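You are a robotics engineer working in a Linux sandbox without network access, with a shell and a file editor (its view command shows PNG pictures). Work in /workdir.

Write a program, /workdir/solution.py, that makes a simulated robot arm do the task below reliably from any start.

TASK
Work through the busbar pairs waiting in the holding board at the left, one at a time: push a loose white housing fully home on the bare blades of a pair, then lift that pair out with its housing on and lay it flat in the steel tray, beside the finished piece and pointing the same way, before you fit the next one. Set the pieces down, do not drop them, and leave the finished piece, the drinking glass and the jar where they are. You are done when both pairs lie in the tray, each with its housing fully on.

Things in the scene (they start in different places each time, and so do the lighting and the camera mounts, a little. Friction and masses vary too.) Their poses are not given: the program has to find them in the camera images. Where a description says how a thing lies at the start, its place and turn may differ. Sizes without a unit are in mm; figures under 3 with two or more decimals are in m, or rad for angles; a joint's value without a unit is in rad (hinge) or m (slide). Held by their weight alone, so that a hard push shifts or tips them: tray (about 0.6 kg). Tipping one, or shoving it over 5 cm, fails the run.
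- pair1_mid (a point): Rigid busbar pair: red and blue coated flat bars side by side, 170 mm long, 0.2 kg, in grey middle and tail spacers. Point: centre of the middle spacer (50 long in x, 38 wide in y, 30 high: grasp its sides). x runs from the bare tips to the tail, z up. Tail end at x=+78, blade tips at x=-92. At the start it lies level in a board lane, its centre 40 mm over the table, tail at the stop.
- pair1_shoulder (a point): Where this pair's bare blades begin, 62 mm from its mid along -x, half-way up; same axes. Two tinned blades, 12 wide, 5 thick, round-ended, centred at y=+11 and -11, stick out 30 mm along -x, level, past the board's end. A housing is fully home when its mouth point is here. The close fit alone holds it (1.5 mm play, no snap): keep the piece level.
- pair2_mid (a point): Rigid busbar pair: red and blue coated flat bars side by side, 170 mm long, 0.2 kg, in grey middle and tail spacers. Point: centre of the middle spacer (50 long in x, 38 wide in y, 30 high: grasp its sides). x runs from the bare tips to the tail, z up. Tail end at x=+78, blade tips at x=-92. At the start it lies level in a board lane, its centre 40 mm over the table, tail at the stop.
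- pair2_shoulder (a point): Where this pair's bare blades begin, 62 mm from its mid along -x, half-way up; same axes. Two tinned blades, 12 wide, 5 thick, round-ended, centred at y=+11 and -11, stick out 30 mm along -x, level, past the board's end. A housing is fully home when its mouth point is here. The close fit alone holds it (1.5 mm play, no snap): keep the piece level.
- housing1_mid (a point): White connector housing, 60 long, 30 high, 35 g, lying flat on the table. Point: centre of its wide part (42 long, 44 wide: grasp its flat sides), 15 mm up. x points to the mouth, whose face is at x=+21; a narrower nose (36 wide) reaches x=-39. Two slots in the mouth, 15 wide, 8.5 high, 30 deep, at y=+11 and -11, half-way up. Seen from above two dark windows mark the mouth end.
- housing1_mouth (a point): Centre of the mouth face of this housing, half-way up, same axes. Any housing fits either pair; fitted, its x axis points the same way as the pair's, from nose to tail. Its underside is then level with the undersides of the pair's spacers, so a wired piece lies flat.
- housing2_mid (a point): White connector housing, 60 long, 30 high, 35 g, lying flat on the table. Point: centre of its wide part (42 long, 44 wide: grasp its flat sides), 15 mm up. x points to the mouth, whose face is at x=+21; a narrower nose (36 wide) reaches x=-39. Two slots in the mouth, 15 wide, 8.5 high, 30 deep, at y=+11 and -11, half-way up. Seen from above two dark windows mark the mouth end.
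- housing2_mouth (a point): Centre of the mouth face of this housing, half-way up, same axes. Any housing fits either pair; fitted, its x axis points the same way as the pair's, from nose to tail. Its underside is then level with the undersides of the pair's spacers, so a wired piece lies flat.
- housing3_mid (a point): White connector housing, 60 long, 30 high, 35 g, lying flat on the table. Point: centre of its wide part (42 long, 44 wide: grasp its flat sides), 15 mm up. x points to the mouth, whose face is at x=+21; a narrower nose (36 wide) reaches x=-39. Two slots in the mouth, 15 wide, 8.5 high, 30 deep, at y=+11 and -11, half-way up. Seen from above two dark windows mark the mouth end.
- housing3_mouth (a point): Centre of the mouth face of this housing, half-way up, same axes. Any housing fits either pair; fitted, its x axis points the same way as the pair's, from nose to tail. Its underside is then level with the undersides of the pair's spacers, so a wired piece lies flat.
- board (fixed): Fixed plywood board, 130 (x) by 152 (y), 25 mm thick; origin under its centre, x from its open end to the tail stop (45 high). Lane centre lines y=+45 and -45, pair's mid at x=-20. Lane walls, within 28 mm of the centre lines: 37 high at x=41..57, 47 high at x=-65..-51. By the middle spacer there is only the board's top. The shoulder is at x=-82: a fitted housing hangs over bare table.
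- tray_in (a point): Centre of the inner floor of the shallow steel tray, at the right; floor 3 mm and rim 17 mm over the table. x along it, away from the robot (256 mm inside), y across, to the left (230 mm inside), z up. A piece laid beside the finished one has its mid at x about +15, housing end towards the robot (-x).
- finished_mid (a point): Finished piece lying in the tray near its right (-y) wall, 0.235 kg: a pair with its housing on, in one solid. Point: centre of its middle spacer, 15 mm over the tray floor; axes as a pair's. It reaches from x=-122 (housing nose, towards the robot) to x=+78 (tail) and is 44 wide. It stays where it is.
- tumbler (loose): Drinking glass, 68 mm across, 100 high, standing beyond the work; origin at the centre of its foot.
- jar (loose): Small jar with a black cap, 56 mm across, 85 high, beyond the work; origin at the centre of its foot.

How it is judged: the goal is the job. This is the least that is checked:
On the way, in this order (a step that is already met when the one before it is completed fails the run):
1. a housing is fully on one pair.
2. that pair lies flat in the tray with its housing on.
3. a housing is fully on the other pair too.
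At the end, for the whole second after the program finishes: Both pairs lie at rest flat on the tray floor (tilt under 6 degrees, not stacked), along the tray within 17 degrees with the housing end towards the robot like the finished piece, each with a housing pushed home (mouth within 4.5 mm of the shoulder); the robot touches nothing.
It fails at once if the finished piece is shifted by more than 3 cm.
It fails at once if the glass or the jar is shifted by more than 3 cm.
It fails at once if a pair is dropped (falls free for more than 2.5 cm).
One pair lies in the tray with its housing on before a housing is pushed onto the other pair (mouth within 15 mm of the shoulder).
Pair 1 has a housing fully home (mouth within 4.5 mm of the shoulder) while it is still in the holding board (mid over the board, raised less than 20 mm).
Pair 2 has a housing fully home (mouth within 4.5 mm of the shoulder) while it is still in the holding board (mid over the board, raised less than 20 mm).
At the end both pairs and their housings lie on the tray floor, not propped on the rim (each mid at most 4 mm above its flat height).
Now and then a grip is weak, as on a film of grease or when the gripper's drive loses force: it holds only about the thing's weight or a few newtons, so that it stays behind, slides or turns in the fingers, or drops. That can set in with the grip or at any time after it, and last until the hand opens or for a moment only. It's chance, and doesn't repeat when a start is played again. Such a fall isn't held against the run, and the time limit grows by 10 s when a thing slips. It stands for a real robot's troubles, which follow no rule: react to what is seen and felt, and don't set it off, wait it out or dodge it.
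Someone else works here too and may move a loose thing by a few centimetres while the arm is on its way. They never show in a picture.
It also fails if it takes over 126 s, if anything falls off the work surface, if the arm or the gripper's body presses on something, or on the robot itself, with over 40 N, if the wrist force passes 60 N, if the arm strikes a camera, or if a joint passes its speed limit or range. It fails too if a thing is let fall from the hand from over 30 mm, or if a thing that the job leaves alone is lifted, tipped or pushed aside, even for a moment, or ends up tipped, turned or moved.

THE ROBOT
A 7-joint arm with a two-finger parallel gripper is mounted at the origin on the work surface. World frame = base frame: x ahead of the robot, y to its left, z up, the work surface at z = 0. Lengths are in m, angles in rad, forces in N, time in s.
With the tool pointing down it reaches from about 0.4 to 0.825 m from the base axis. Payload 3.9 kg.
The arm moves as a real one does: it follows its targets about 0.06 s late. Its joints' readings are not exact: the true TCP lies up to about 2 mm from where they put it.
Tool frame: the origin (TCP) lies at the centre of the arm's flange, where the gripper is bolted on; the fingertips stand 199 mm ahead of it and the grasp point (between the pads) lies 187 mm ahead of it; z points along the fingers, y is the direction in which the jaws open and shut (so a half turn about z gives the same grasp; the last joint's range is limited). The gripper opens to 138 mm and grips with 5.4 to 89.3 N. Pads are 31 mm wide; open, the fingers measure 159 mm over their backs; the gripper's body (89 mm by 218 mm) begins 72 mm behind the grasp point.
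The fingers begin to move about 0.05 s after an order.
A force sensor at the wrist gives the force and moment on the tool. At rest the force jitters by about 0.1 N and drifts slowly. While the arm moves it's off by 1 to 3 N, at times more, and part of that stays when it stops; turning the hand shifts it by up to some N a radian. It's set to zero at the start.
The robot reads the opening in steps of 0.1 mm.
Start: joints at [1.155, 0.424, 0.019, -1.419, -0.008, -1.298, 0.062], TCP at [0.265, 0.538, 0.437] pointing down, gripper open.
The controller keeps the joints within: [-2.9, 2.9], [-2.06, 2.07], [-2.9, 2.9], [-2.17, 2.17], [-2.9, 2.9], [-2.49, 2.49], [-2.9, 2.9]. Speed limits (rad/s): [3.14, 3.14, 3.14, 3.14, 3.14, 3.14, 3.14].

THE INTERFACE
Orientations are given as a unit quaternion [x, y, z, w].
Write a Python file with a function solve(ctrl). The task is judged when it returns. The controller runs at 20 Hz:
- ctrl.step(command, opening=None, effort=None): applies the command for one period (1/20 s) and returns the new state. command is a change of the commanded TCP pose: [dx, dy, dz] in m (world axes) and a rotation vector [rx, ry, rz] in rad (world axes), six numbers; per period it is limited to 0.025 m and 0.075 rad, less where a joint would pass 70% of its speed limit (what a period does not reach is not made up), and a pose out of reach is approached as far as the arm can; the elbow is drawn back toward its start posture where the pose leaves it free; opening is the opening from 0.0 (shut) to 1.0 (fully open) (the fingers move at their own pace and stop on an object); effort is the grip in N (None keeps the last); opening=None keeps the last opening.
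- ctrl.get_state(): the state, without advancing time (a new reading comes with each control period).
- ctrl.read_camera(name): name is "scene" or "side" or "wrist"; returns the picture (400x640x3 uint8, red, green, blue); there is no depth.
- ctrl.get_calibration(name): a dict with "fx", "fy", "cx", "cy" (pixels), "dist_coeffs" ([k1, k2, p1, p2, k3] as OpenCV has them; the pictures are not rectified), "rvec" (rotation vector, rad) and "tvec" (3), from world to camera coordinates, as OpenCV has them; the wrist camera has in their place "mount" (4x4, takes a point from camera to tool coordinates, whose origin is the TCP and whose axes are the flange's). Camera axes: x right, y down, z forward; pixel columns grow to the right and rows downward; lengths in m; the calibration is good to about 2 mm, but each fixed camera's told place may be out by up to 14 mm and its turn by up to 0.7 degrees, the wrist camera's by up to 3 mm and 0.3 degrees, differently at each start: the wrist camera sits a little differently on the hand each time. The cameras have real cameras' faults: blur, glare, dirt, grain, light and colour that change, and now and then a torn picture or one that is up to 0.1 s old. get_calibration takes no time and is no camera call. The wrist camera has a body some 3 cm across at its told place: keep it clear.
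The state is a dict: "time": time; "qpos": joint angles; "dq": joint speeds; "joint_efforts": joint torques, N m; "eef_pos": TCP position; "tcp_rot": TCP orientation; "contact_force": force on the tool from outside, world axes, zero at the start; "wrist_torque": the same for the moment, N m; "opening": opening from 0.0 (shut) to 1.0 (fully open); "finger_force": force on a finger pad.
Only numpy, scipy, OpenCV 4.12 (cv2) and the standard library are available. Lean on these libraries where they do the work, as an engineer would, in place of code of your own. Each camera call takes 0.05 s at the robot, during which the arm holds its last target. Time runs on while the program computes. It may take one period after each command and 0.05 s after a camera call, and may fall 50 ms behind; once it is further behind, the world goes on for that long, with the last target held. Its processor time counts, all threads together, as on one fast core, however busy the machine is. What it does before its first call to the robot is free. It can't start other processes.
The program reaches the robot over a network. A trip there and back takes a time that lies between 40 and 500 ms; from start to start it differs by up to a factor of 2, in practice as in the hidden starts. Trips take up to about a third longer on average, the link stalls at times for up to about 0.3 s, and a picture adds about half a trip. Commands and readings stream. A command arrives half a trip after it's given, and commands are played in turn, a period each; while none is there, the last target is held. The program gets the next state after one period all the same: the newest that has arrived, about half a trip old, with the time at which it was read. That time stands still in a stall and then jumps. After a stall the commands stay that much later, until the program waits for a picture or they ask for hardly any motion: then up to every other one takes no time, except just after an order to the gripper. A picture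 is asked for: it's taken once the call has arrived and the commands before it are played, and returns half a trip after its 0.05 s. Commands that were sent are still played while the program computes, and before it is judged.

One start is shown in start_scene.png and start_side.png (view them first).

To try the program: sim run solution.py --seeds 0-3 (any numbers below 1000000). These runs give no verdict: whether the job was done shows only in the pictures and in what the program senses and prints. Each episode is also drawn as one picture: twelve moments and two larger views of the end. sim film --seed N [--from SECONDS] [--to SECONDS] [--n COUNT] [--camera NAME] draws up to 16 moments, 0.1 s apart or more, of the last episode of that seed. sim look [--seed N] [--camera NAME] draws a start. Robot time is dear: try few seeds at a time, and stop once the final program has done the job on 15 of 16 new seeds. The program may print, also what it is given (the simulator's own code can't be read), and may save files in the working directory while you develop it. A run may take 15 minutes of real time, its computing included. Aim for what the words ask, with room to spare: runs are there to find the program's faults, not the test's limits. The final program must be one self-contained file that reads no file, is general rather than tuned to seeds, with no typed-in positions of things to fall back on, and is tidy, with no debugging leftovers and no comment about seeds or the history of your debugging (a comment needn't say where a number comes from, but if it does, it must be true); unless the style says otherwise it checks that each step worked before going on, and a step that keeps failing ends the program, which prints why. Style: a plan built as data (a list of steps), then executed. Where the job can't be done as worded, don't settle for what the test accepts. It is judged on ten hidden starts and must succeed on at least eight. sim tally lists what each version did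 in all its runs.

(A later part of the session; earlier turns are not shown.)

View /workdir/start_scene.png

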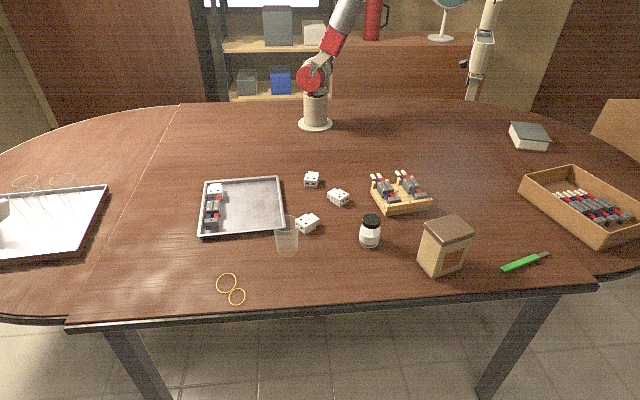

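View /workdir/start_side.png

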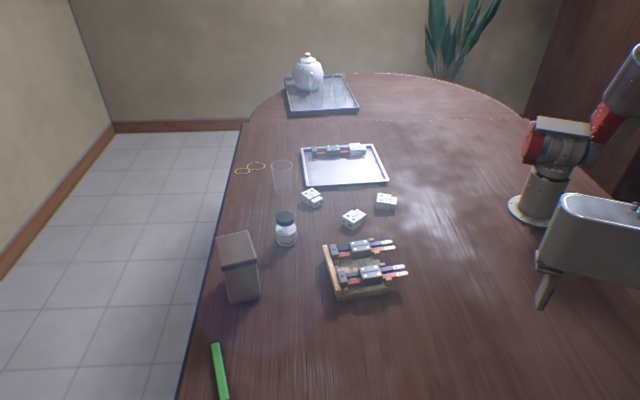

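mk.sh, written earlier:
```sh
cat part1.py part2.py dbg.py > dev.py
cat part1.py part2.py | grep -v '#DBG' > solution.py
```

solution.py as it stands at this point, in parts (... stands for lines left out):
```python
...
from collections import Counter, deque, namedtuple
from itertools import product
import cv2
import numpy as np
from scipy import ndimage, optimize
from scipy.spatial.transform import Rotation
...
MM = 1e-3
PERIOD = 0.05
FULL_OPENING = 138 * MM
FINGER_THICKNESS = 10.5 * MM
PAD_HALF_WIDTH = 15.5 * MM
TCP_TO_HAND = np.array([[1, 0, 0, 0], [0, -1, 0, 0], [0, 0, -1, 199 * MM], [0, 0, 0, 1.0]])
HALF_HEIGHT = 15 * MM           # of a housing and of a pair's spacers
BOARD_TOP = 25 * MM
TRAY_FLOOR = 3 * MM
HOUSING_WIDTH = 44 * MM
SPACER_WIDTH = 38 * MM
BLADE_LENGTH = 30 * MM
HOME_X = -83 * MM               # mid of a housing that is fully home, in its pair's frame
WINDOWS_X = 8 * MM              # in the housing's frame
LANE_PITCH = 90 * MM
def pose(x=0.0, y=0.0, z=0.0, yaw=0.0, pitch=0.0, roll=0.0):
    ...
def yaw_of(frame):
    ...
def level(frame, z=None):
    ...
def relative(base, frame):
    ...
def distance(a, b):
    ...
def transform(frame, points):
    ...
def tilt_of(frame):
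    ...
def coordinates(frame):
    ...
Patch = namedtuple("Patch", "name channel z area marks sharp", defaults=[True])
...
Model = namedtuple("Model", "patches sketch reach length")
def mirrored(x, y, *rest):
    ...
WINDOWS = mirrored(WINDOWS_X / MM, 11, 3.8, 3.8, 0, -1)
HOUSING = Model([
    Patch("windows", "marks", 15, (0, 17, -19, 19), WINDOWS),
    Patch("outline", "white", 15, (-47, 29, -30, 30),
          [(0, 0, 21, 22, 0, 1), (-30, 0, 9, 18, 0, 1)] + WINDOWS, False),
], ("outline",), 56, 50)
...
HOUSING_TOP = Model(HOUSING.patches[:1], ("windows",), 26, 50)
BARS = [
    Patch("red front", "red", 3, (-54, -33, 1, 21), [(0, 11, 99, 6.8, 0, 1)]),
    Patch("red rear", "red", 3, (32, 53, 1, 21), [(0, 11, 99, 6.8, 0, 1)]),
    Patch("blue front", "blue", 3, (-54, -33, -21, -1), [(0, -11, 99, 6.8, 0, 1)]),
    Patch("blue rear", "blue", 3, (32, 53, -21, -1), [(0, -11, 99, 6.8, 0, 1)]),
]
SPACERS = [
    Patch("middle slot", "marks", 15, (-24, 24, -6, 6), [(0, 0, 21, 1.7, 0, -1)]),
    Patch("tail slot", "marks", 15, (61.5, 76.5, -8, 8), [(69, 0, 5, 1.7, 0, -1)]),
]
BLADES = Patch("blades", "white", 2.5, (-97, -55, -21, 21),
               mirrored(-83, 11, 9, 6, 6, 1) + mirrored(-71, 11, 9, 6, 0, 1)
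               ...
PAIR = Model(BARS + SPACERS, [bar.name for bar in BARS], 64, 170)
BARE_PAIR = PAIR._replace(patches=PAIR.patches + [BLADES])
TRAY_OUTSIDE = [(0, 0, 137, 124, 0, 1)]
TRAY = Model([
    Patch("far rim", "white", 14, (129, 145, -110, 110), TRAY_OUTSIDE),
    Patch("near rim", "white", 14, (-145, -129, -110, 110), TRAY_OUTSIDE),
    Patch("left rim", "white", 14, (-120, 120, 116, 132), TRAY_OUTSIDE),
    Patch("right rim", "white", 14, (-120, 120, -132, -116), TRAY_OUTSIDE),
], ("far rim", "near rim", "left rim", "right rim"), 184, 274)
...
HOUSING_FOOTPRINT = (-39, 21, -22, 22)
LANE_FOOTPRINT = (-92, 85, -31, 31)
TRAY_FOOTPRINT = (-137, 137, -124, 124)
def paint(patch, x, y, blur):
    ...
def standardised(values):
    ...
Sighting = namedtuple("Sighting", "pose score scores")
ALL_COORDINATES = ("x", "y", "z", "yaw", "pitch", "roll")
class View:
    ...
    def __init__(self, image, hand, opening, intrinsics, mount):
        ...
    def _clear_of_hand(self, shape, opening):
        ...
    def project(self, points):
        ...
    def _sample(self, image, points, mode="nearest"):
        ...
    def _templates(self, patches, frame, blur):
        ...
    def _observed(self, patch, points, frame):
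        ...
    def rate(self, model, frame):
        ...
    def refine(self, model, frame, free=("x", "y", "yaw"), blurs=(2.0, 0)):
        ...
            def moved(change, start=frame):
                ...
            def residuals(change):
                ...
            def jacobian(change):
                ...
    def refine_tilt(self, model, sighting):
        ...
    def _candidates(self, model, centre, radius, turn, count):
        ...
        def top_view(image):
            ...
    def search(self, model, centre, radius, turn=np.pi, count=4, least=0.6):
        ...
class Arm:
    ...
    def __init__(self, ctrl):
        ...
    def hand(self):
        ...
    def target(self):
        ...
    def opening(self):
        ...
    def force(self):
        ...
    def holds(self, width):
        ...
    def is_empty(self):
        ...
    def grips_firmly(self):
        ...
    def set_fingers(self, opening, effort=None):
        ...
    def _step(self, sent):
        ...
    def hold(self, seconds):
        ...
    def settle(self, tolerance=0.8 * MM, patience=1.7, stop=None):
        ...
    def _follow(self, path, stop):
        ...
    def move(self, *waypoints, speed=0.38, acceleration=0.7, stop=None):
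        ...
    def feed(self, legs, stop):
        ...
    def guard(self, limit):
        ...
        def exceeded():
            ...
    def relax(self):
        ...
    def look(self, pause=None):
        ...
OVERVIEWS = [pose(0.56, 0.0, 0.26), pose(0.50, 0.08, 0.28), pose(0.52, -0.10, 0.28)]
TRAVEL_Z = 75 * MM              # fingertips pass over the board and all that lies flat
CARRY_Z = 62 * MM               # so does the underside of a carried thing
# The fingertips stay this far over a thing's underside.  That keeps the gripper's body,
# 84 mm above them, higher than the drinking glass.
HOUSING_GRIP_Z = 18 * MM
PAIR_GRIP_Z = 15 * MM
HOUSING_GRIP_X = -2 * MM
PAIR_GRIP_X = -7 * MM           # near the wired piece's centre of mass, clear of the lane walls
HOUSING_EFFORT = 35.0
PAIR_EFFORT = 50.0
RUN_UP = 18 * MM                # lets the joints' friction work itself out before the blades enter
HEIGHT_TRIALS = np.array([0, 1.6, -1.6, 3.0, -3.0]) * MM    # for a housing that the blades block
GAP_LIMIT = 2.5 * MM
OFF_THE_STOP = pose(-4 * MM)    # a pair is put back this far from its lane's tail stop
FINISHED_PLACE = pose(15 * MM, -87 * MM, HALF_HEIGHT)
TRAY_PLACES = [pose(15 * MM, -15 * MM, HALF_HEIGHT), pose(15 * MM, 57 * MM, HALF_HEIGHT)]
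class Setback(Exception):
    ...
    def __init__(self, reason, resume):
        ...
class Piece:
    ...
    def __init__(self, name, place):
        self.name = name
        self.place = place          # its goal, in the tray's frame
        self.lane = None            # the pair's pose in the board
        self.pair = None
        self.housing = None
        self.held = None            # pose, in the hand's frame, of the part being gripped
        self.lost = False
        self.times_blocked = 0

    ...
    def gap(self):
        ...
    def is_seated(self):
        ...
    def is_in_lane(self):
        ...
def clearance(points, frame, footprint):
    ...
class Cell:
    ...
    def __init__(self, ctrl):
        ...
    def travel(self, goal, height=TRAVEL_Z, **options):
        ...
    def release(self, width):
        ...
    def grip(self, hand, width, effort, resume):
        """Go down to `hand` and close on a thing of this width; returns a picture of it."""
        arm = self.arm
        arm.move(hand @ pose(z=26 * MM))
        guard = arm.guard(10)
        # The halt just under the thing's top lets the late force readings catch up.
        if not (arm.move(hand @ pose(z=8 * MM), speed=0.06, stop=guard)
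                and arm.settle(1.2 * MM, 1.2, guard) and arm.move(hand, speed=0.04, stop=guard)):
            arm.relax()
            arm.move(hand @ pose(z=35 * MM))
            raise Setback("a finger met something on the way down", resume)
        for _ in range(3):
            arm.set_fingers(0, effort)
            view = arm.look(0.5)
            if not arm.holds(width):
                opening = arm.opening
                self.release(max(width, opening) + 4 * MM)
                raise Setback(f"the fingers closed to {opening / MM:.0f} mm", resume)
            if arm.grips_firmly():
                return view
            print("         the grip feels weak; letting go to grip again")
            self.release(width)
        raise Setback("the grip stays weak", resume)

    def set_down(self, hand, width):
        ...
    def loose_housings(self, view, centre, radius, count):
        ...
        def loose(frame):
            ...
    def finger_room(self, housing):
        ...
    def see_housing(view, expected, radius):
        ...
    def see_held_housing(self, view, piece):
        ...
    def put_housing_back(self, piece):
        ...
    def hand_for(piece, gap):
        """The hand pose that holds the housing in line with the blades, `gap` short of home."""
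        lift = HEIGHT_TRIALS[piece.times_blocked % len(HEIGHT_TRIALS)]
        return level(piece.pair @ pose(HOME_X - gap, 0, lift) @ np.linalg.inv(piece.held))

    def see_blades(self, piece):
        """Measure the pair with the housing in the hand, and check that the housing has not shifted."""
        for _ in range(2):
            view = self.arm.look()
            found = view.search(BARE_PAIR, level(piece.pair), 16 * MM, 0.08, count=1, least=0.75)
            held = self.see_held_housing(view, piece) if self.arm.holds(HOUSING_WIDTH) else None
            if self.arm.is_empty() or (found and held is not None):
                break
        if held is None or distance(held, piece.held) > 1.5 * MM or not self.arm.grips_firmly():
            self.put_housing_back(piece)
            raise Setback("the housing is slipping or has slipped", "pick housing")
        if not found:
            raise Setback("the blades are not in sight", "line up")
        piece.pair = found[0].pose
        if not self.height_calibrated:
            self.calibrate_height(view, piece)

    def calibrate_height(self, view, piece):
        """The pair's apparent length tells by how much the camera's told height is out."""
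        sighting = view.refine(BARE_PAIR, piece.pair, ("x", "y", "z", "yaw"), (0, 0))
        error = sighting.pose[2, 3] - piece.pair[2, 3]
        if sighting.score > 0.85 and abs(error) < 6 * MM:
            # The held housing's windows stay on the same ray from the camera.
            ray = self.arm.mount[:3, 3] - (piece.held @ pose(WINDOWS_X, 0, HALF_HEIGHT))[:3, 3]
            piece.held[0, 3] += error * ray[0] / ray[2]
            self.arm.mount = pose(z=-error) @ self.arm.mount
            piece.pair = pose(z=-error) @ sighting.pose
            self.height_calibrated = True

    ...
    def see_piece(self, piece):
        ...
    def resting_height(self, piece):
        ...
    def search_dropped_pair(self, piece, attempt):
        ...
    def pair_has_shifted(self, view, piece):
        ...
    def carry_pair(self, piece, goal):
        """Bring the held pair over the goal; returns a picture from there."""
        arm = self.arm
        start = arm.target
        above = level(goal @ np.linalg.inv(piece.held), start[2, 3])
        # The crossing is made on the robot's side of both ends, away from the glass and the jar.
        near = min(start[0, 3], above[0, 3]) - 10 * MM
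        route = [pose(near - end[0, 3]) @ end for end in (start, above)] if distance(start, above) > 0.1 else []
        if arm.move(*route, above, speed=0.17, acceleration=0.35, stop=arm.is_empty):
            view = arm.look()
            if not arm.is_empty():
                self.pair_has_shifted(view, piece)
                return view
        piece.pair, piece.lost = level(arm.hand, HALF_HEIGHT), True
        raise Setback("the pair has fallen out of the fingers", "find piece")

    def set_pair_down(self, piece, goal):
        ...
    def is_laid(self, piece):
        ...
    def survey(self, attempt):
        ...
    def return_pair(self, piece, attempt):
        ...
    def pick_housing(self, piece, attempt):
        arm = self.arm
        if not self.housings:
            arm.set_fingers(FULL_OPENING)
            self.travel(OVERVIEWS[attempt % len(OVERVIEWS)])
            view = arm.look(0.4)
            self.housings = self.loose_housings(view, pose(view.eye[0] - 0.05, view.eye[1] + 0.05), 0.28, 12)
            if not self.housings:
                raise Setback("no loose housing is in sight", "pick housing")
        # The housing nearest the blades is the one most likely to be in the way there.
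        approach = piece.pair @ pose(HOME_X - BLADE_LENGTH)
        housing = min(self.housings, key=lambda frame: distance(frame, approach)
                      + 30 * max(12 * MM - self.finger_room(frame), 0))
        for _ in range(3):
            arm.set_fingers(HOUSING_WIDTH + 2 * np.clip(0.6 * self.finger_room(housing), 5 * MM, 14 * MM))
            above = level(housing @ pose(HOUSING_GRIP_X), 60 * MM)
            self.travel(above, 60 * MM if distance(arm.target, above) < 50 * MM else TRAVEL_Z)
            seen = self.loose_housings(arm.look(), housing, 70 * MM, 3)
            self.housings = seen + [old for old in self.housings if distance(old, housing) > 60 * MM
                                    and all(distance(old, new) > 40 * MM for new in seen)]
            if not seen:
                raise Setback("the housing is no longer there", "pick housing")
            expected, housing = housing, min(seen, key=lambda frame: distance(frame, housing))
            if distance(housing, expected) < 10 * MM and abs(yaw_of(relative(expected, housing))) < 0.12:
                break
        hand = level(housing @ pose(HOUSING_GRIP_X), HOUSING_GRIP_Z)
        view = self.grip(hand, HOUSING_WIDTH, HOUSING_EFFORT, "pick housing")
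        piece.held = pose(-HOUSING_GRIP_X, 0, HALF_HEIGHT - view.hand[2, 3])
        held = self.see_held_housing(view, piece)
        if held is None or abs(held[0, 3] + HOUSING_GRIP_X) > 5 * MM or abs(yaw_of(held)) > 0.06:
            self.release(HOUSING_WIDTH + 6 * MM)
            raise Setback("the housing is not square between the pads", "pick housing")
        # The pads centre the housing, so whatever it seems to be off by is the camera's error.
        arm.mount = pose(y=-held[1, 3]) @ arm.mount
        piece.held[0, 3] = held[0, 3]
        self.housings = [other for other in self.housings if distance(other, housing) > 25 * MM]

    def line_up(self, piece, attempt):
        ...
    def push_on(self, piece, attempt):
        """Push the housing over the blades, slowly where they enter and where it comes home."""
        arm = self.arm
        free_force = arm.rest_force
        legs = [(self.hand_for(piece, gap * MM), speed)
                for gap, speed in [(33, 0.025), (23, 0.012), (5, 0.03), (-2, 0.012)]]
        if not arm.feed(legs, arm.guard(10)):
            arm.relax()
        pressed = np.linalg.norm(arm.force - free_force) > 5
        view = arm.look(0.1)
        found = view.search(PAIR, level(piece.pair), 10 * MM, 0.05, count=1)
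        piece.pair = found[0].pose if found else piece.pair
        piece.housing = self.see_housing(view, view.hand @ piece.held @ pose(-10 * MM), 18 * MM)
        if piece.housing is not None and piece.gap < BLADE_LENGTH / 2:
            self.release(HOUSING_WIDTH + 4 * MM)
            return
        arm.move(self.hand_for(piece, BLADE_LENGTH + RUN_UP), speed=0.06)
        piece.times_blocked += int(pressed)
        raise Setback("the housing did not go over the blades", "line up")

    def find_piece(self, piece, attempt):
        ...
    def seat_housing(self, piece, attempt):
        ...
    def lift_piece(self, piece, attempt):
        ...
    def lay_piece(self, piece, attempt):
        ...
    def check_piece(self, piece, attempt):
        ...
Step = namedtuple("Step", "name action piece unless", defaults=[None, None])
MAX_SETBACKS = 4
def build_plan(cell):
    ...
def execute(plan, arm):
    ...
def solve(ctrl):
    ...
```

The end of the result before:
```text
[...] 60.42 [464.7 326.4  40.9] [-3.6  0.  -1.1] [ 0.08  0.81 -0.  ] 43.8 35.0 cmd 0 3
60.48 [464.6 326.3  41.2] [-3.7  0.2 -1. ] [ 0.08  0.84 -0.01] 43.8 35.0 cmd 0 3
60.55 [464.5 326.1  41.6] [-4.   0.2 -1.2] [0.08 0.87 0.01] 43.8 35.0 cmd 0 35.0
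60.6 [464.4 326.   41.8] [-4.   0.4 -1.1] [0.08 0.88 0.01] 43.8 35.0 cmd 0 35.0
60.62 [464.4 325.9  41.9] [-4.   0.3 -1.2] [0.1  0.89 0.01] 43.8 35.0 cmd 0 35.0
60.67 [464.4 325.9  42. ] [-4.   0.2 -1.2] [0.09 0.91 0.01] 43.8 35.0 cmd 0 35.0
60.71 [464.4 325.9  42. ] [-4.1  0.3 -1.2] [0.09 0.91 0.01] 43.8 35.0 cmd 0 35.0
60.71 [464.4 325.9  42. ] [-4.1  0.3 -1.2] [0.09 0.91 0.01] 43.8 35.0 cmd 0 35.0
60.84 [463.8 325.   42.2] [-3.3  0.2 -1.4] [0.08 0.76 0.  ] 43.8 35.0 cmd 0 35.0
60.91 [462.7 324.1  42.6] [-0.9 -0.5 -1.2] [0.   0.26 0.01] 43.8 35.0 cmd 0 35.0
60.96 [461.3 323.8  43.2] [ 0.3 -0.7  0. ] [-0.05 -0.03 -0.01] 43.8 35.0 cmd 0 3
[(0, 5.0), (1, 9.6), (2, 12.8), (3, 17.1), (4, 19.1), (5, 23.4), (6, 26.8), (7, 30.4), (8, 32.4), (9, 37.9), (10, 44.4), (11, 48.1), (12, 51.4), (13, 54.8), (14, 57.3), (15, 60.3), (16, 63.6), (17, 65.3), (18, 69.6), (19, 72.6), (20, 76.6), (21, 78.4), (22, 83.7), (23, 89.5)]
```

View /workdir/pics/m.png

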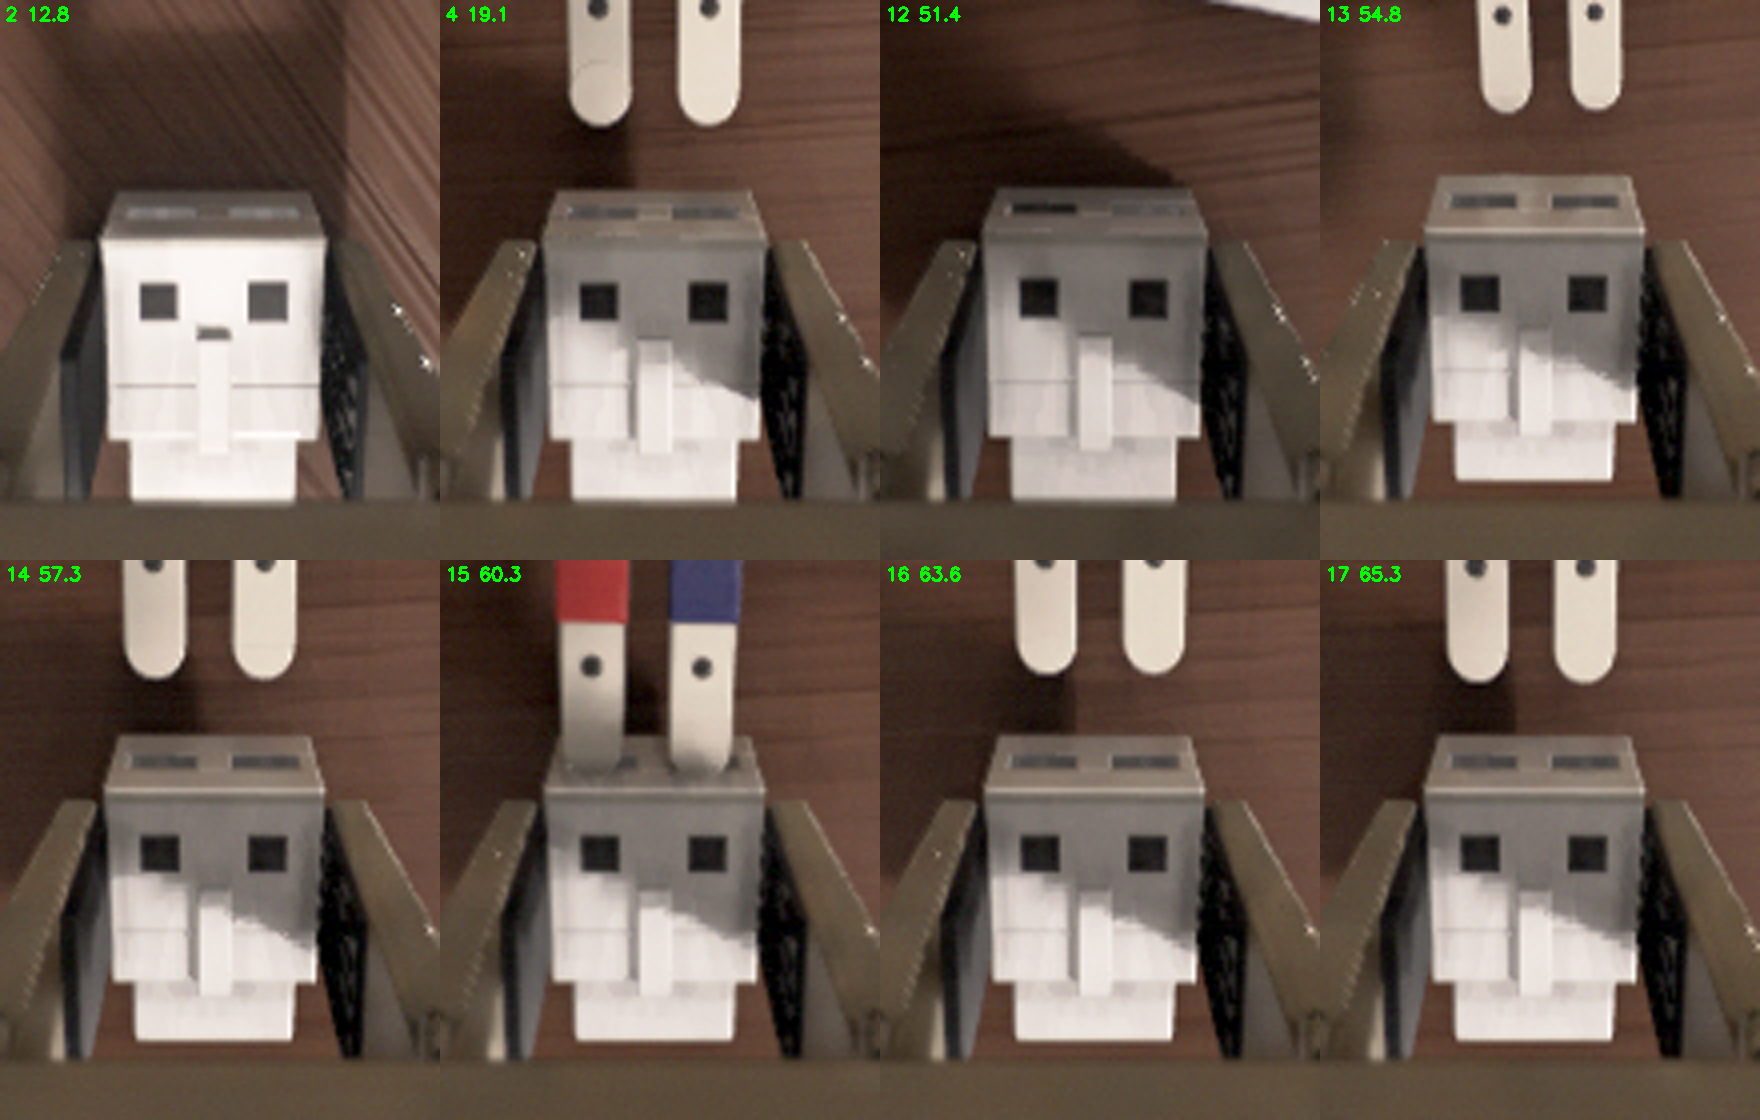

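```bash
cd /workdir; python3 - <<'E'
s=open('part2.py').read()
def rep(a,b):
    global s
    assert a in s,a
    s=s.replace(a,b)
rep("HOUSING_GRIP_X = -2 * MM\nPAIR_GRIP_X = -7 * MM           # near the wired piece's centre of mass, clear of the lane walls\n",
"# Grips lie near the centre of mass, so that a thing does not turn when the grip weakens.\nHOUSING_GRIP_X = -6 * MM\nPAIR_GRIP_X = -7 * MM\n")
rep("        self.lost = False\n","        self.sag = 0.0              # how far the held housing's mouth has sunk since the grip\n        self.lost = False\n")
rep("lift = HEIGHT_TRIALS[","lift = piece.sag + HEIGHT_TRIALS[")
rep('''        if held is None or distance(held, piece.held) > 1.5 * MM or not self.arm.grips_firmly():
            self.put_housing_back(piece)
            raise Setback("the housing is slipping or has slipped", "pick housing")
''','''        shift = np.inf if held is None else distance(held, piece.held)
        if shift > (0.5 if piece.times_blocked else 1.5) * MM or not self.arm.grips_firmly():
            self.put_housing_back(piece)
            raise Setback("the housing is slipping or has slipped", "pick housing")
        # Seen from the slanting camera, a housing that has sunk a little seems to have come forward.
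        piece.sag = (held - piece.held)[0, 3] / self.slant(piece) if shift > 0.4 * MM else 0.0
''')
rep('''    def calibrate_height(''','''    def slant(self, piece):
        """Run over rise of the line of sight from the held housing's windows to the camera."""
        ray = self.arm.mount[:3, 3] - (piece.held @ pose(WINDOWS_X, 0, HALF_HEIGHT))[:3, 3]
        return ray[0] / ray[2]

    def calibrate_height(''')
rep('''            # The held housing's windows stay on the same ray from the camera.
            ray = self.arm.mount[:3, 3] - (piece.held @ pose(WINDOWS_X, 0, HALF_HEIGHT))[:3, 3]
            piece.held[0, 3] += error * ray[0] / ray[2]
''','''            piece.held[0, 3] += error * self.slant(piece)
''')
rep("        piece.held[0, 3] = held[0, 3]\n","        piece.held[0, 3] = held[0, 3]\n        piece.sag, piece.times_blocked = 0.0, 0\n")
rep("if not arm.feed(legs, arm.guard(10)):\n            print","if not arm.feed(legs, arm.guard(7)):\n            print")
rep("self.loose_housings(arm.look(), housing","self.loose_housings(arm.look(0.5), housing")
rep("            view = arm.look()\n            if not arm.is_empty():","            view = arm.look(0.5)\n            if not arm.is_empty():")
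open('part2.py','w').write(s)
E
sh mk.sh
cat > inj.py <<'E'

class Inj(Rec):
    """dev only: lets go of a carried thing once"""
    n=0;done=False
    def step(s,cmd,op,eff):
        st=s.c.get_state();w=st['opening']*138;p=st['eef_pos']
        k=int(abs(s.c.get_calibration('scene')['tvec'][0])*1e6)
        kind,y={73905:('p',0.10),57057:('p',-0.02),82221:('h',0),50911:('p',-.12)}.get(k,('p',0.05))
        if not s.done and op==0 and ((kind=='p' and abs(w-38)<1 and p[1]<y+.06 and p[2]>.26) or (kind=='h' and abs(w-44)<1 and p[2]>.26)):
            s.done=True;s.n=6;print('INJECT',p)
        if s.n>0: s.n-=1;op=50/138
        return Rec.step(s,cmd,op,eff)
E
cat > mki.sh <<'E'
sh mk.sh; (sed 's/r=Rec(ctrl)/r=Inj(ctrl)/' dev.py; cat inj.py) > devi.py
E
sh mki.sh; sim run devi.py --seeds 0,5,7,8 2>&1 | cut -c1-230
```

```text
seed 0: ran (101.37 s, 3.15 s of it while the program computed)
  peaks (forces smoothed over 0.04 s; joint_speed as a share of its limit): {'wrist_N': 9.39, 'joint_speed': 0.35}
  printed:
      0.0 s  survey
      tray (561.6 -300.2 3.0 7.9d) sc 0.86 [57 100 99 89] ['(555.0 223.3 40.0 -11.7d) sc 0.84 [72 66 91 89 94 94]', '(574.1 312.4 40.0 -13.6d) sc 0.73 [54 75 83 91 91 46]']
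      housings ['(642.7 29.0 15.0 -10.1d)', '(634.3 -68.6 15.0 -33.0d)', '(482.2 -91.3 15.0 -31.8d)']
      4.9 s  pair 1: pick housing
      housing (642.3 29.0 15.0 -11.2d) room 30
      held (5.6 -1.3 -3.5 -0.3d) hand (636.7 30.3 18.5 -11.2d) [ 0.59 -0.67  4.93]
     11.2 s  pair 1: line up
      blades (552.5 221.3 40.0 -11.7d) sc 0.92 [90 93 99 88] held (5.6 -0.0 -3.5 -0.3d) err (-0.0 -0.0 0.3 0.0d) 35
      height error 1.0 (552.3 221.4 41.0 -11.7d) sc 0.93 [90 93 99 89]
      blades (552.6 221.1 40.0 -11.7d) sc 0.93 [89 95 99 88] held (6.0 -0.0 -3.5 -0.3d) err (-0.1 -0.1 -0.2 0.0d) 35
     16.5 s  pair 1: push on
      pushed (553.8 221.2 40.0 -11.7d) sc 0.96 [91 97 96 98 99] | gap -0.0 held (6.0 0.0 -3.5 -0.5d) [-2.99 -0.46  1.73] 35
     21.3 s  pair 1: find piece
      piece (553.7 221.7 40.0 -11.6d) sc 0.96 [91 97 98 96 99 97]
      housing (472.6 238.2 40.0 -11.6d) gap -0.3
     23.8 s  pair 1: lift piece
      gripped (7.1 -0.1 -0.1 0.0d) [ 0.68 -0.57  0.88]
      held pair (554.6 221.1 74.0 -11.5d p-1.1 r-0.0) sc 0.97 [95 97 98 97 96 98] (0.5 0.0 -2.8 0.2d p-1.1 r0.0) 50 [ 0.86 -0.81 -2.52]
     30.1 s  pair 1: lay piece
    INJECT [0.54 0.15 0.28]
             the pair has fallen out of the fingers; going on from 'find piece'
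     32.6 s  pair 1: find piece
      dropped ['(551.0 55.8 25.0 -5.5d) sc 0.89 [91 85 91 95 84 86]'] (551.1 57.7 15.2 -5.2d p1.5 r-2.4) sc 0.93 [92 88 92 94 92 97]
      piece (550.1 57.4 15.0 -5.6d) sc 0.96 [94 94 98 98 97 98]
      housing (459.9 67.0 15.0 -3.7d) gap 7.7
     37.5 s  pair 1: seat housing
      piece (554.4 58.2 15.0 -5.2d) sc 0.96 [94 93 98 98 97 98]
      housing (471.3 65.2 15.0 -3.9d) gap 0.4
     46.2 s  pair 1: lift piece
      gripped (7.2 0.1 0.1 0.1d) [ 0.74 -0.41  0.35]
      held pair (554.6 58.6 77.5 -4.9d) sc 0.99 [99 99 99 99 96 99] (0.1 -0.1 0.6 0.1d) 50 [ 0.85 -0.81 -2.64]
     52.4 s  pair 1: lay piece
      held pair (580.3 -309.3 76.1 8.4d) sc 0.98 [99 99 100 98 95 98] (-0.2 0.1 -0.7 0.1d) 50 [ 0.9  -0.26 -2.19]
      tray (568.3 -299.2 3.0 7.9d) sc 0.94 [96 97 90] (561.6 -300.2 3.0 7.9d)
     59.9 s  pair 1: check piece
      piece (585.6 -312.3 18.0 7.8d) sc 0.97 [95 96 98 99 98 98]
      housing (502.7 -322.9 18.0 7.8d) gap 0.6
      in tray (15.4 -15.4 15.0 -0.0d)
     63.0 s  pair 2: pick housing
      housing (485.1 -90.9 15.0 -31.7d) room 63
      held (5.9 -0.1 -3.0 0.6d) hand (480.1 -87.8 18.0 -31.7d) [ 0.66 -0.95  4.58]
     69.4 s  pair 2: line up
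      blades (570.0 310.1 40.0 -11.6d) sc 0.90 [84 91 98 89] held (6.0 0.0 -3.0 0.1d) err (0.0 0.1 -0.1 -0.0d) 35
      blades (570.2 309.8 40.0 -11.6d) sc 0.92 [85 94 99 88] held (6.0 0.0 -3.0 0.0d) err (-0.4 -0.4 -0.3 -0.0d) 35
     74.8 s  pair 2: push on
      pushed (571.1 310.2 40.0 -11.8d) sc 0.96 [93 96 93 97 99] | gap -0.1 held (5.9 -0.0 -3.0 0.4d) [-2.87 -0.08  1.96] 35
     79.6 s  pair 2: find piece
      piece (571.0 311.3 40.0 -11.7d) sc 0.97 [94 97 97 98 99 98]
      housing (489.6 327.1 40.0 -11.4d) gap -0.1
     82.1 s  pair 2: lift piece
      gripped (7.7 -0.0 0.0 -0.1d) [ 0.85 -0.84  0.11]
      held pair (571.3 309.8 77.4 -11.9d p2.4 r-0.0) sc 0.97 [98 99 98 92 99] (-0.5 0.0 0.7 0.0d p2.4 r0.0) 50 [ 1.1  -1.07 -2.13]
     88.3 s  pair 2: lay piece
      held pair (575.7 -239.4 76.4 8.0d) sc 0.98 [99 97 99 98 97 99] (-0.1 0.3 -0.5 0.1d) 50 [ 1.01 -0.58 -1.95]
      tray (566.9 -300.1 3.0 8.0d) sc 0.90 [87 97 87] (568.3 -299.2 3.0 7.9d)
     96.7 s  pair 2: check piece
      piece (573.8 -242.2 18.0 7.9d) sc 0.96 [90 94 99 99 98 98]
      housing (491.2 -254.9 18.0 8.3d) gap 0.6
      in tray (14.9 56.4 15.0 -0.1d)
     99.6 s  done: both pieces lie in the tray
    rec 73905
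seed 5: ran (92.29 s, 2.58 s of it while the program computed)
  peaks (forces smoothed over 0.04 s; joint_speed as a share of its limit): {'wrist_N': 23.42, 'joint_speed': 0.41}
  printed:
      0.0 s  survey
      tray (632.3 -198.0 3.0 5.6d) sc 0.90 [94 98 97 72] ['(573.0 227.3 40.0 -5.6d) sc 0.75 [59 75 83 91 82 58]', '(579.7 317.4 40.0 -6.5d) sc 0.70 [58 66 81 88 91 37]']
      housings ['(687.8 5.5 15.0 -18.7d)', '(593.2 52.7 15.0 -8.5d)', '(446.4 33.0 15.0 51.1d)']
      5.0 s  pair 1: pick housing
      housing (446.4 33.2 15.0 51.3d) room 75
      held (5.7 -1.1 -3.1 0.1d) hand (443.4 28.7 18.1 51.3d) [0.58 0.18 2.53]
     11.8 s  pair 1: line up
      blades (569.5 227.3 40.0 -4.2d) sc 0.98 [98 98 99 98] held (5.7 -0.1 -3.1 0.0d) err (0.6 0.4 -0.1 0.0d) 35
      height error -0.6 (569.6 227.3 39.4 -4.2d) sc 0.98 [97 98 99 98]
      blades (569.4 226.9 40.0 -4.2d) sc 0.98 [98 98 99 95] held (5.5 -0.1 -3.1 -0.3d) err (0.0 0.0 0.0 0.0d) 35
     18.4 s  pair 1: push on
      pushed (571.0 227.6 40.0 -4.8d) sc 0.97 [94 96 99 98 97] | gap -0.3 held (5.5 -0.1 -3.1 -0.2d) [-2.11 -0.24  1.42] 35
     23.1 s  pair 1: find piece
      piece (570.5 228.2 40.0 -4.7d) sc 0.98 [96 98 98 99 98 97]
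      housing (488.7 233.5 40.0 -4.6d) gap -1.0
     25.9 s  pair 1: lift piece
      gripped (7.5 0.1 -0.1 -0.1d) [ 0.23 -0.27  0.51]
      held pair (570.6 228.0 75.7 -4.6d) sc 0.98 [100 99 99 95 98] (-0.1 -0.1 -1.1 0.1d) 50 [ 0.61 -0.35 -2.47]
     31.5 s  pair 1: lay piece
    INJECT [0.55 0.04 0.28]
             the pair has fallen out of the fingers; going on from 'find piece'
     34.5 s  pair 1: find piece
      dropped ['(568.1 -66.0 25.0 3.7d) sc 0.92 [90 92 96 95 83 95]'] (569.2 -64.1 15.3 4.2d p2.5 r-1.1) sc 0.96 [92 93 97 96 98 98]
      piece (568.9 -63.4 15.0 3.8d) sc 0.93 [93 93 94 93 87 98]
      housing (485.4 -69.5 15.0 2.1d) gap 0.7
     39.6 s  pair 1: lift piece
      gripped (7.1 0.2 -2.0 0.3d) [ 0.23  1.13 20.61]
      held pair (568.9 -63.6 76.2 4.2d) sc 0.96 [99 95 92 95 98] (0.3 -0.2 1.2 0.1d) 50 [ 0.46 -0.15 -1.99]
     45.7 s  pair 1: lay piece
      held pair (648.9 -211.4 75.3 5.7d) sc 0.97 [99 98 97 99 92 96] (0.1 -0.0 0.2 0.0d) 50 [ 0.24 -0.21 -2.16]
      tray (637.8 -196.1 3.0 5.6d) sc 0.85 [93 87 76] (632.3 -198.0 3.0 5.6d)
     52.0 s  pair 1: check piece
      piece (654.4 -209.6 18.0 5.8d) sc 0.96 [97 98 97 99 88 95]
      housing (570.8 -218.3 18.0 9.2d) gap 1.0
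      in tray (15.2 -15.1 15.0 0.2d)
     54.4 s  pair 2: pick housing
      housing (592.7 55.3 15.0 -8.3d) room 52
      held (6.2 -0.0 -3.1 -0.2d) hand (586.6 55.8 18.1 -8.3d) [ 0.03 -0.48  0.46]
     60.7 s  pair 2: line up
      blades (574.1 316.9 40.0 -4.2d) sc 0.98 [98 98 99 97] held (6.2 -0.1 -3.1 0.3d) err (-0.1 -0.1 0.1 0.0d) 35
      blades (574.3 317.3 40.0 -4.1d) sc 0.98 [98 99 99 96] held (6.2 -0.0 -3.1 0.2d) err (-0.1 -0.2 -0.2 -0.0d) 35
     66.4 s  pair 2: push on
      pushed (575.6 317.7 40.0 -4.2d) sc 0.98 [96 97 99 99 97] | gap -0.3 held (6.2 -0.0 -3.1 0.0d) [-0.73 -0.41  0.26] 35
     71.1 s  pair 2: find piece
      piece (575.7 318.4 40.0 -4.5d) sc 0.98 [97 98 99 100 98 98]
      housing (493.7 324.2 40.0 -4.4d) gap -0.8
     74.3 s  pair 2: lift piece
      gripped (7.7 0.1 -0.1 -0.1d) [ 0.27 -0.18  0.09]
      held pair (576.2 317.8 75.8 -4.6d p1.1 r-0.0) sc 0.98 [100 98 99 96 99] (-0.3 0.0 -1.0 -0.0d p1.0 r-0.0) 50 [ 0.15 -0.05 -1.85]
     80.0 s  pair 2: lay piece
      held pair (647.3 -137.9 76.2 5.6d p-1.0 r0.0) sc 0.98 [98 99 97 99 95 98] (0.2 0.0 -0.8 -0.0d p-1.0 r0.0) 50 [ 0.32 -0.1  -2.07]
      tray (637.0 -194.4 3.0 5.4d) sc 0.88 [93 96 75] (637.8 -196.1 3.0 5.6d)
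     88.1 s  pair 2: check piece
      piece (646.5 -136.9 18.0 5.4d) sc 0.96 [98 98 97 99 89 95]
      housing (564.2 -145.3 18.0 5.4d) gap -0.3
      in tray (14.9 56.3 15.0 -0.0d)
     90.5 s  done: both pieces lie in the tray
    rec 57057
seed 7: ran (86.97 s, 2.24 s of it while the program computed)
  peaks (forces smoothed over 0.04 s; joint_speed as a share of its limit): {'wrist_N': 11.52, 'joint_speed': 0.48}
  printed:
      0.0 s  survey
      tray (530.3 -333.7 3.0 -1.2d) sc 0.92 [93 96 92 87] ['(548.9 199.6 40.0 -6.1d) sc 0.87 [80 73 98 94 91 86]', '(557.3 289.3 40.0 -6.9d) sc 0.79 [61 82 85 92 90 63]']
      housings ['(611.8 17.5 15.0 -16.7d)', '(501.2 24.3 15.0 13.9d)', '(683.6 100.6 15.0 6.6d)']
      4.7 s  pair 1: pick housing
      housing (501.8 23.1 15.0 13.8d) room 51
      held (6.5 0.4 -2.9 0.3d) hand (495.9 21.7 17.9 13.8d) [-0.06 -0.32 -0.11]
     10.5 s  pair 1: line up
    INJECT [0.49 0.02 0.27]
      blades (547.3 197.1 40.0 -5.6d) sc 0.98 [98 96 99 97] held None err (-0.1 -0.1 -0.1 -0.0d) 0
             the housing is slipping or has slipped; going on from 'pick housing'
     13.2 s  pair 1: pick housing
      housing (450.2 119.3 15.0 -12.9d) room 26
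      held (6.1 -0.1 -3.0 0.2d) hand (444.5 120.7 18.0 -12.8d) [-0.18 -0.48 -0.09]
     21.1 s  pair 1: line up
      blades (547.1 197.5 40.0 -5.5d) sc 0.97 [98 95 99 98] held (6.1 -0.0 -3.0 0.2d) err (0.1 0.1 0.1 0.0d) 27
      height error 0.0 (547.1 197.5 40.0 -5.5d) sc 0.97 [98 95 99 98]
      blades (547.4 198.1 40.0 -5.3d) sc 0.97 [98 95 99 97] held (6.1 -0.0 -3.0 0.3d) err (0.3 -0.2 0.1 -0.0d) 27
     25.6 s  pair 1: push on
      pushed (548.7 197.8 40.0 -5.9d) sc 0.99 [98 99 99 100 98] | gap 0.3 held (5.6 -0.0 -3.0 0.2d) [-1.69  0.    0.01] 27
     30.1 s  pair 1: find piece
      piece (548.4 198.2 40.0 -5.7d) sc 0.99 [98 99 99 99 99 97]
      housing (465.6 206.2 40.0 -5.4d) gap 0.2
     32.6 s  pair 1: lift piece
             the grip feels weak; letting go to grip again
      gripped (7.0 -0.1 0.5 0.4d) [-0.06 -0.72  0.25]
      held pair (547.8 198.2 77.7 -5.3d p1.2 r0.0) sc 0.99 [100 99 97 99] (-0.2 0.0 0.4 -0.0d p1.2 r-0.0) 50 [ 0.28 -0.52 -2.6 ]
     39.0 s  pair 1: lay piece
      held pair (545.6 -349.0 77.6 -1.2d) sc 0.99 [100 99 98 99] (-0.0 0.1 0.3 -0.1d) 50 [-0.01 -0.65 -2.51]
      tray (536.3 -333.9 3.0 -1.0d) sc 0.87 [93 83 86] (530.3 -333.7 3.0 -1.2d)
     47.1 s  pair 1: check piece
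      piece (551.3 -349.6 18.0 -1.1d) sc 0.99 [99 98 99 100 98 98]
      housing (467.3 -347.5 18.0 -0.7d) gap 1.0
      in tray (15.3 -15.4 15.0 -0.1d)
     50.2 s  pair 2: pick housing
      housing (683.2 102.0 15.0 7.3d) room 40
      held (5.5 0.0 -2.9 -0.2d) hand (677.2 101.4 17.9 7.3d) [-0.04 -0.58 -0.68]
     56.6 s  pair 2: line up
      blades (554.8 287.3 40.0 -5.4d) sc 0.97 [98 94 99 97] held (5.6 -0.1 -2.9 0.2d) err (0.2 0.0 0.7 -0.0d) 35
      blades (555.2 287.1 40.0 -5.4d) sc 0.97 [97 94 98 97] held (5.5 -0.1 -2.9 0.1d) err (-1.1 1.0 -0.5 0.1d) 35
     61.9 s  pair 2: push on
      pushed (556.6 287.6 40.0 -5.8d) sc 0.98 [98 98 96 99 98] | gap 0.5 held (5.5 -0.1 -2.9 0.2d) [-5.28 -1.06  2.35] 35
     66.4 s  pair 2: find piece
      piece (556.5 287.8 40.0 -5.6d) sc 0.98 [98 99 97 99 99 98]
      housing (473.6 294.9 40.0 -5.3d) gap 0.2
     68.7 s  pair 2: lift piece
      gripped (7.2 -0.1 -0.1 0.1d) [-0.36 -0.69  0.23]
      held pair (556.4 287.5 77.4 -5.6d p1.6 r-0.0) sc 0.99 [100 100 97 99] (-0.2 0.1 0.6 -0.1d p1.6 r-0.0) 50 [ 0.08 -0.56 -3.1 ]
     74.2 s  pair 2: lay piece
      held pair (552.6 -277.0 76.9 -0.9d p1.0 r-0.0) sc 0.99 [100 99 98 99] (-0.1 0.1 0.3 0.0d p1.0 r-0.0) 50 [-0.07 -0.72 -3.05]
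      tray (534.5 -335.7 3.0 -1.0d) sc 0.82 [86 79 81] (536.3 -333.9 3.0 -1.0d)
     82.2 s  pair 2: check piece
      piece (550.0 -281.0 18.0 -1.1d) sc 0.98 [97 98 100 100 98 98]
      housing (466.0 -280.3 18.0 -0.9d) gap 1.0
      in tray (14.6 55.0 15.0 -0.1d)
     85.3 s  done: both pieces lie in the tray
    rec 82221
seed 8: ran (47.36 s, 3.83 s of it while the program computed)
  peaks (forces smoothed over 0.04 s; joint_speed as a share of its limit): {'wrist_N': 5.9, 'joint_speed': 0.26}; upsets: ['housing1 was moved 16 mm at 6.4 s']
  printed:
      0.0 s  survey
      tray (524.2 -270.1 3.0 -2.8d) sc 0.91 [97 90 87] ['(616.2 182.6 40.0 10.0d) sc 0.87 [82 74 88 91 93 93]', '(601.0 271.9 40.0 9.8d) sc 0.79 [65 58 83 75 97 97]']
      housings ['(595.7 -37.2 15.0 -12.6d)', '(684.3 3.9 15.0 -33.6d)', '(500.1 -18.0 15.0 -11.6d)']
      5.0 s  pair 1: pick housing
      housing (501.3 -18.7 15.0 -11.1d) room 49
      held (6.2 0.5 -3.0 -0.0d) hand (495.4 -17.6 18.0 -11.1d) [-0.36  1.3   3.79]
     11.0 s  pair 1: line up
      blades (614.2 180.3 40.0 10.2d) sc 0.98 [97 99 99 97] held (6.1 -0.0 -3.0 0.0d) err (0.0 0.1 -0.0 0.0d) 35
      height error 0.4 (614.2 180.3 40.4 10.2d) sc 0.98 [97 99 99 97]
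      blades (614.3 180.6 40.0 10.2d) sc 0.98 [97 98 99 96] held (6.1 -0.0 -3.0 -0.1d) err (-0.4 -0.0 -0.2 0.0d) 35
     15.6 s  pair 1: push on
      pushed (615.7 181.8 40.0 10.0d) sc 0.99 [98 98 99 99 99] | gap 0.2 held (6.2 -0.0 -3.0 -0.3d) [-2.87 -0.1  -0.67] 35
     20.4 s  pair 1: find piece
      piece (615.4 182.1 40.0 10.0d) sc 0.99 [98 99 99 100 98 98]
      housing (534.0 167.2 40.0 9.8d) gap -0.2
     22.8 s  pair 1: lift piece
      gripped (6.9 0.1 -0.0 0.1d) [-0.47  0.53  0.36]
      held pair (614.9 181.9 76.9 10.3d p1.5 r-0.0) sc 0.99 [99 98 99 98] (-0.3 -0.1 0.0 0.2d p1.5 r-0.0) 50 [-0.32  0.75 -2.9 ]
     28.6 s  pair 1: lay piece
    INJECT [ 0.52 -0.06  0.28]
             the pair has fallen out of the fingers; going on from 'find piece'
     32.4 s  pair 1: find piece
      dropped [] None
             the dropped pair is not in sight; going on from 'find piece'
     34.5 s  pair 1: find piece
      dropped ['(517.8 -213.8 25.0 -1.2d) sc 0.35 [84 72 13 4 -4 41]'] (517.8 -213.8 25.0 -1.2d) sc 0.35 [84 72 13 4 -4 41]
             the dropped pair is not in sight; going on from 'find piece'
     36.5 s  pair 1: find piece
      dropped [] None
             the dropped pair is not in sight; going on from 'find piece'
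     39.4 s  pair 1: find piece
      dropped [] None
             the dropped pair is not in sight; going on from 'find piece'
     42.0 s  pair 1: find piece
      dropped ['(529.5 -216.5 25.0 -0.2d) sc 0.41 [79 85 -9 -26 35 84]'] (529.5 -216.5 25.0 -0.2d) sc 0.41 [79 85 -9 -26 35 84]
    Giving up: 'pair 1: find piece' keeps failing: the dropped pair is not in sight.
    rec 50911
seed 0 drawn, picture: /workdir/pics/film_19_0.png
seed 5 drawn, picture: /workdir/pics/film_19_5.png
seed 7 drawn, picture: /workdir/pics/film_19_7.png
seed 8 drawn, picture: /workdir/pics/film_19_8.png
4 run
```

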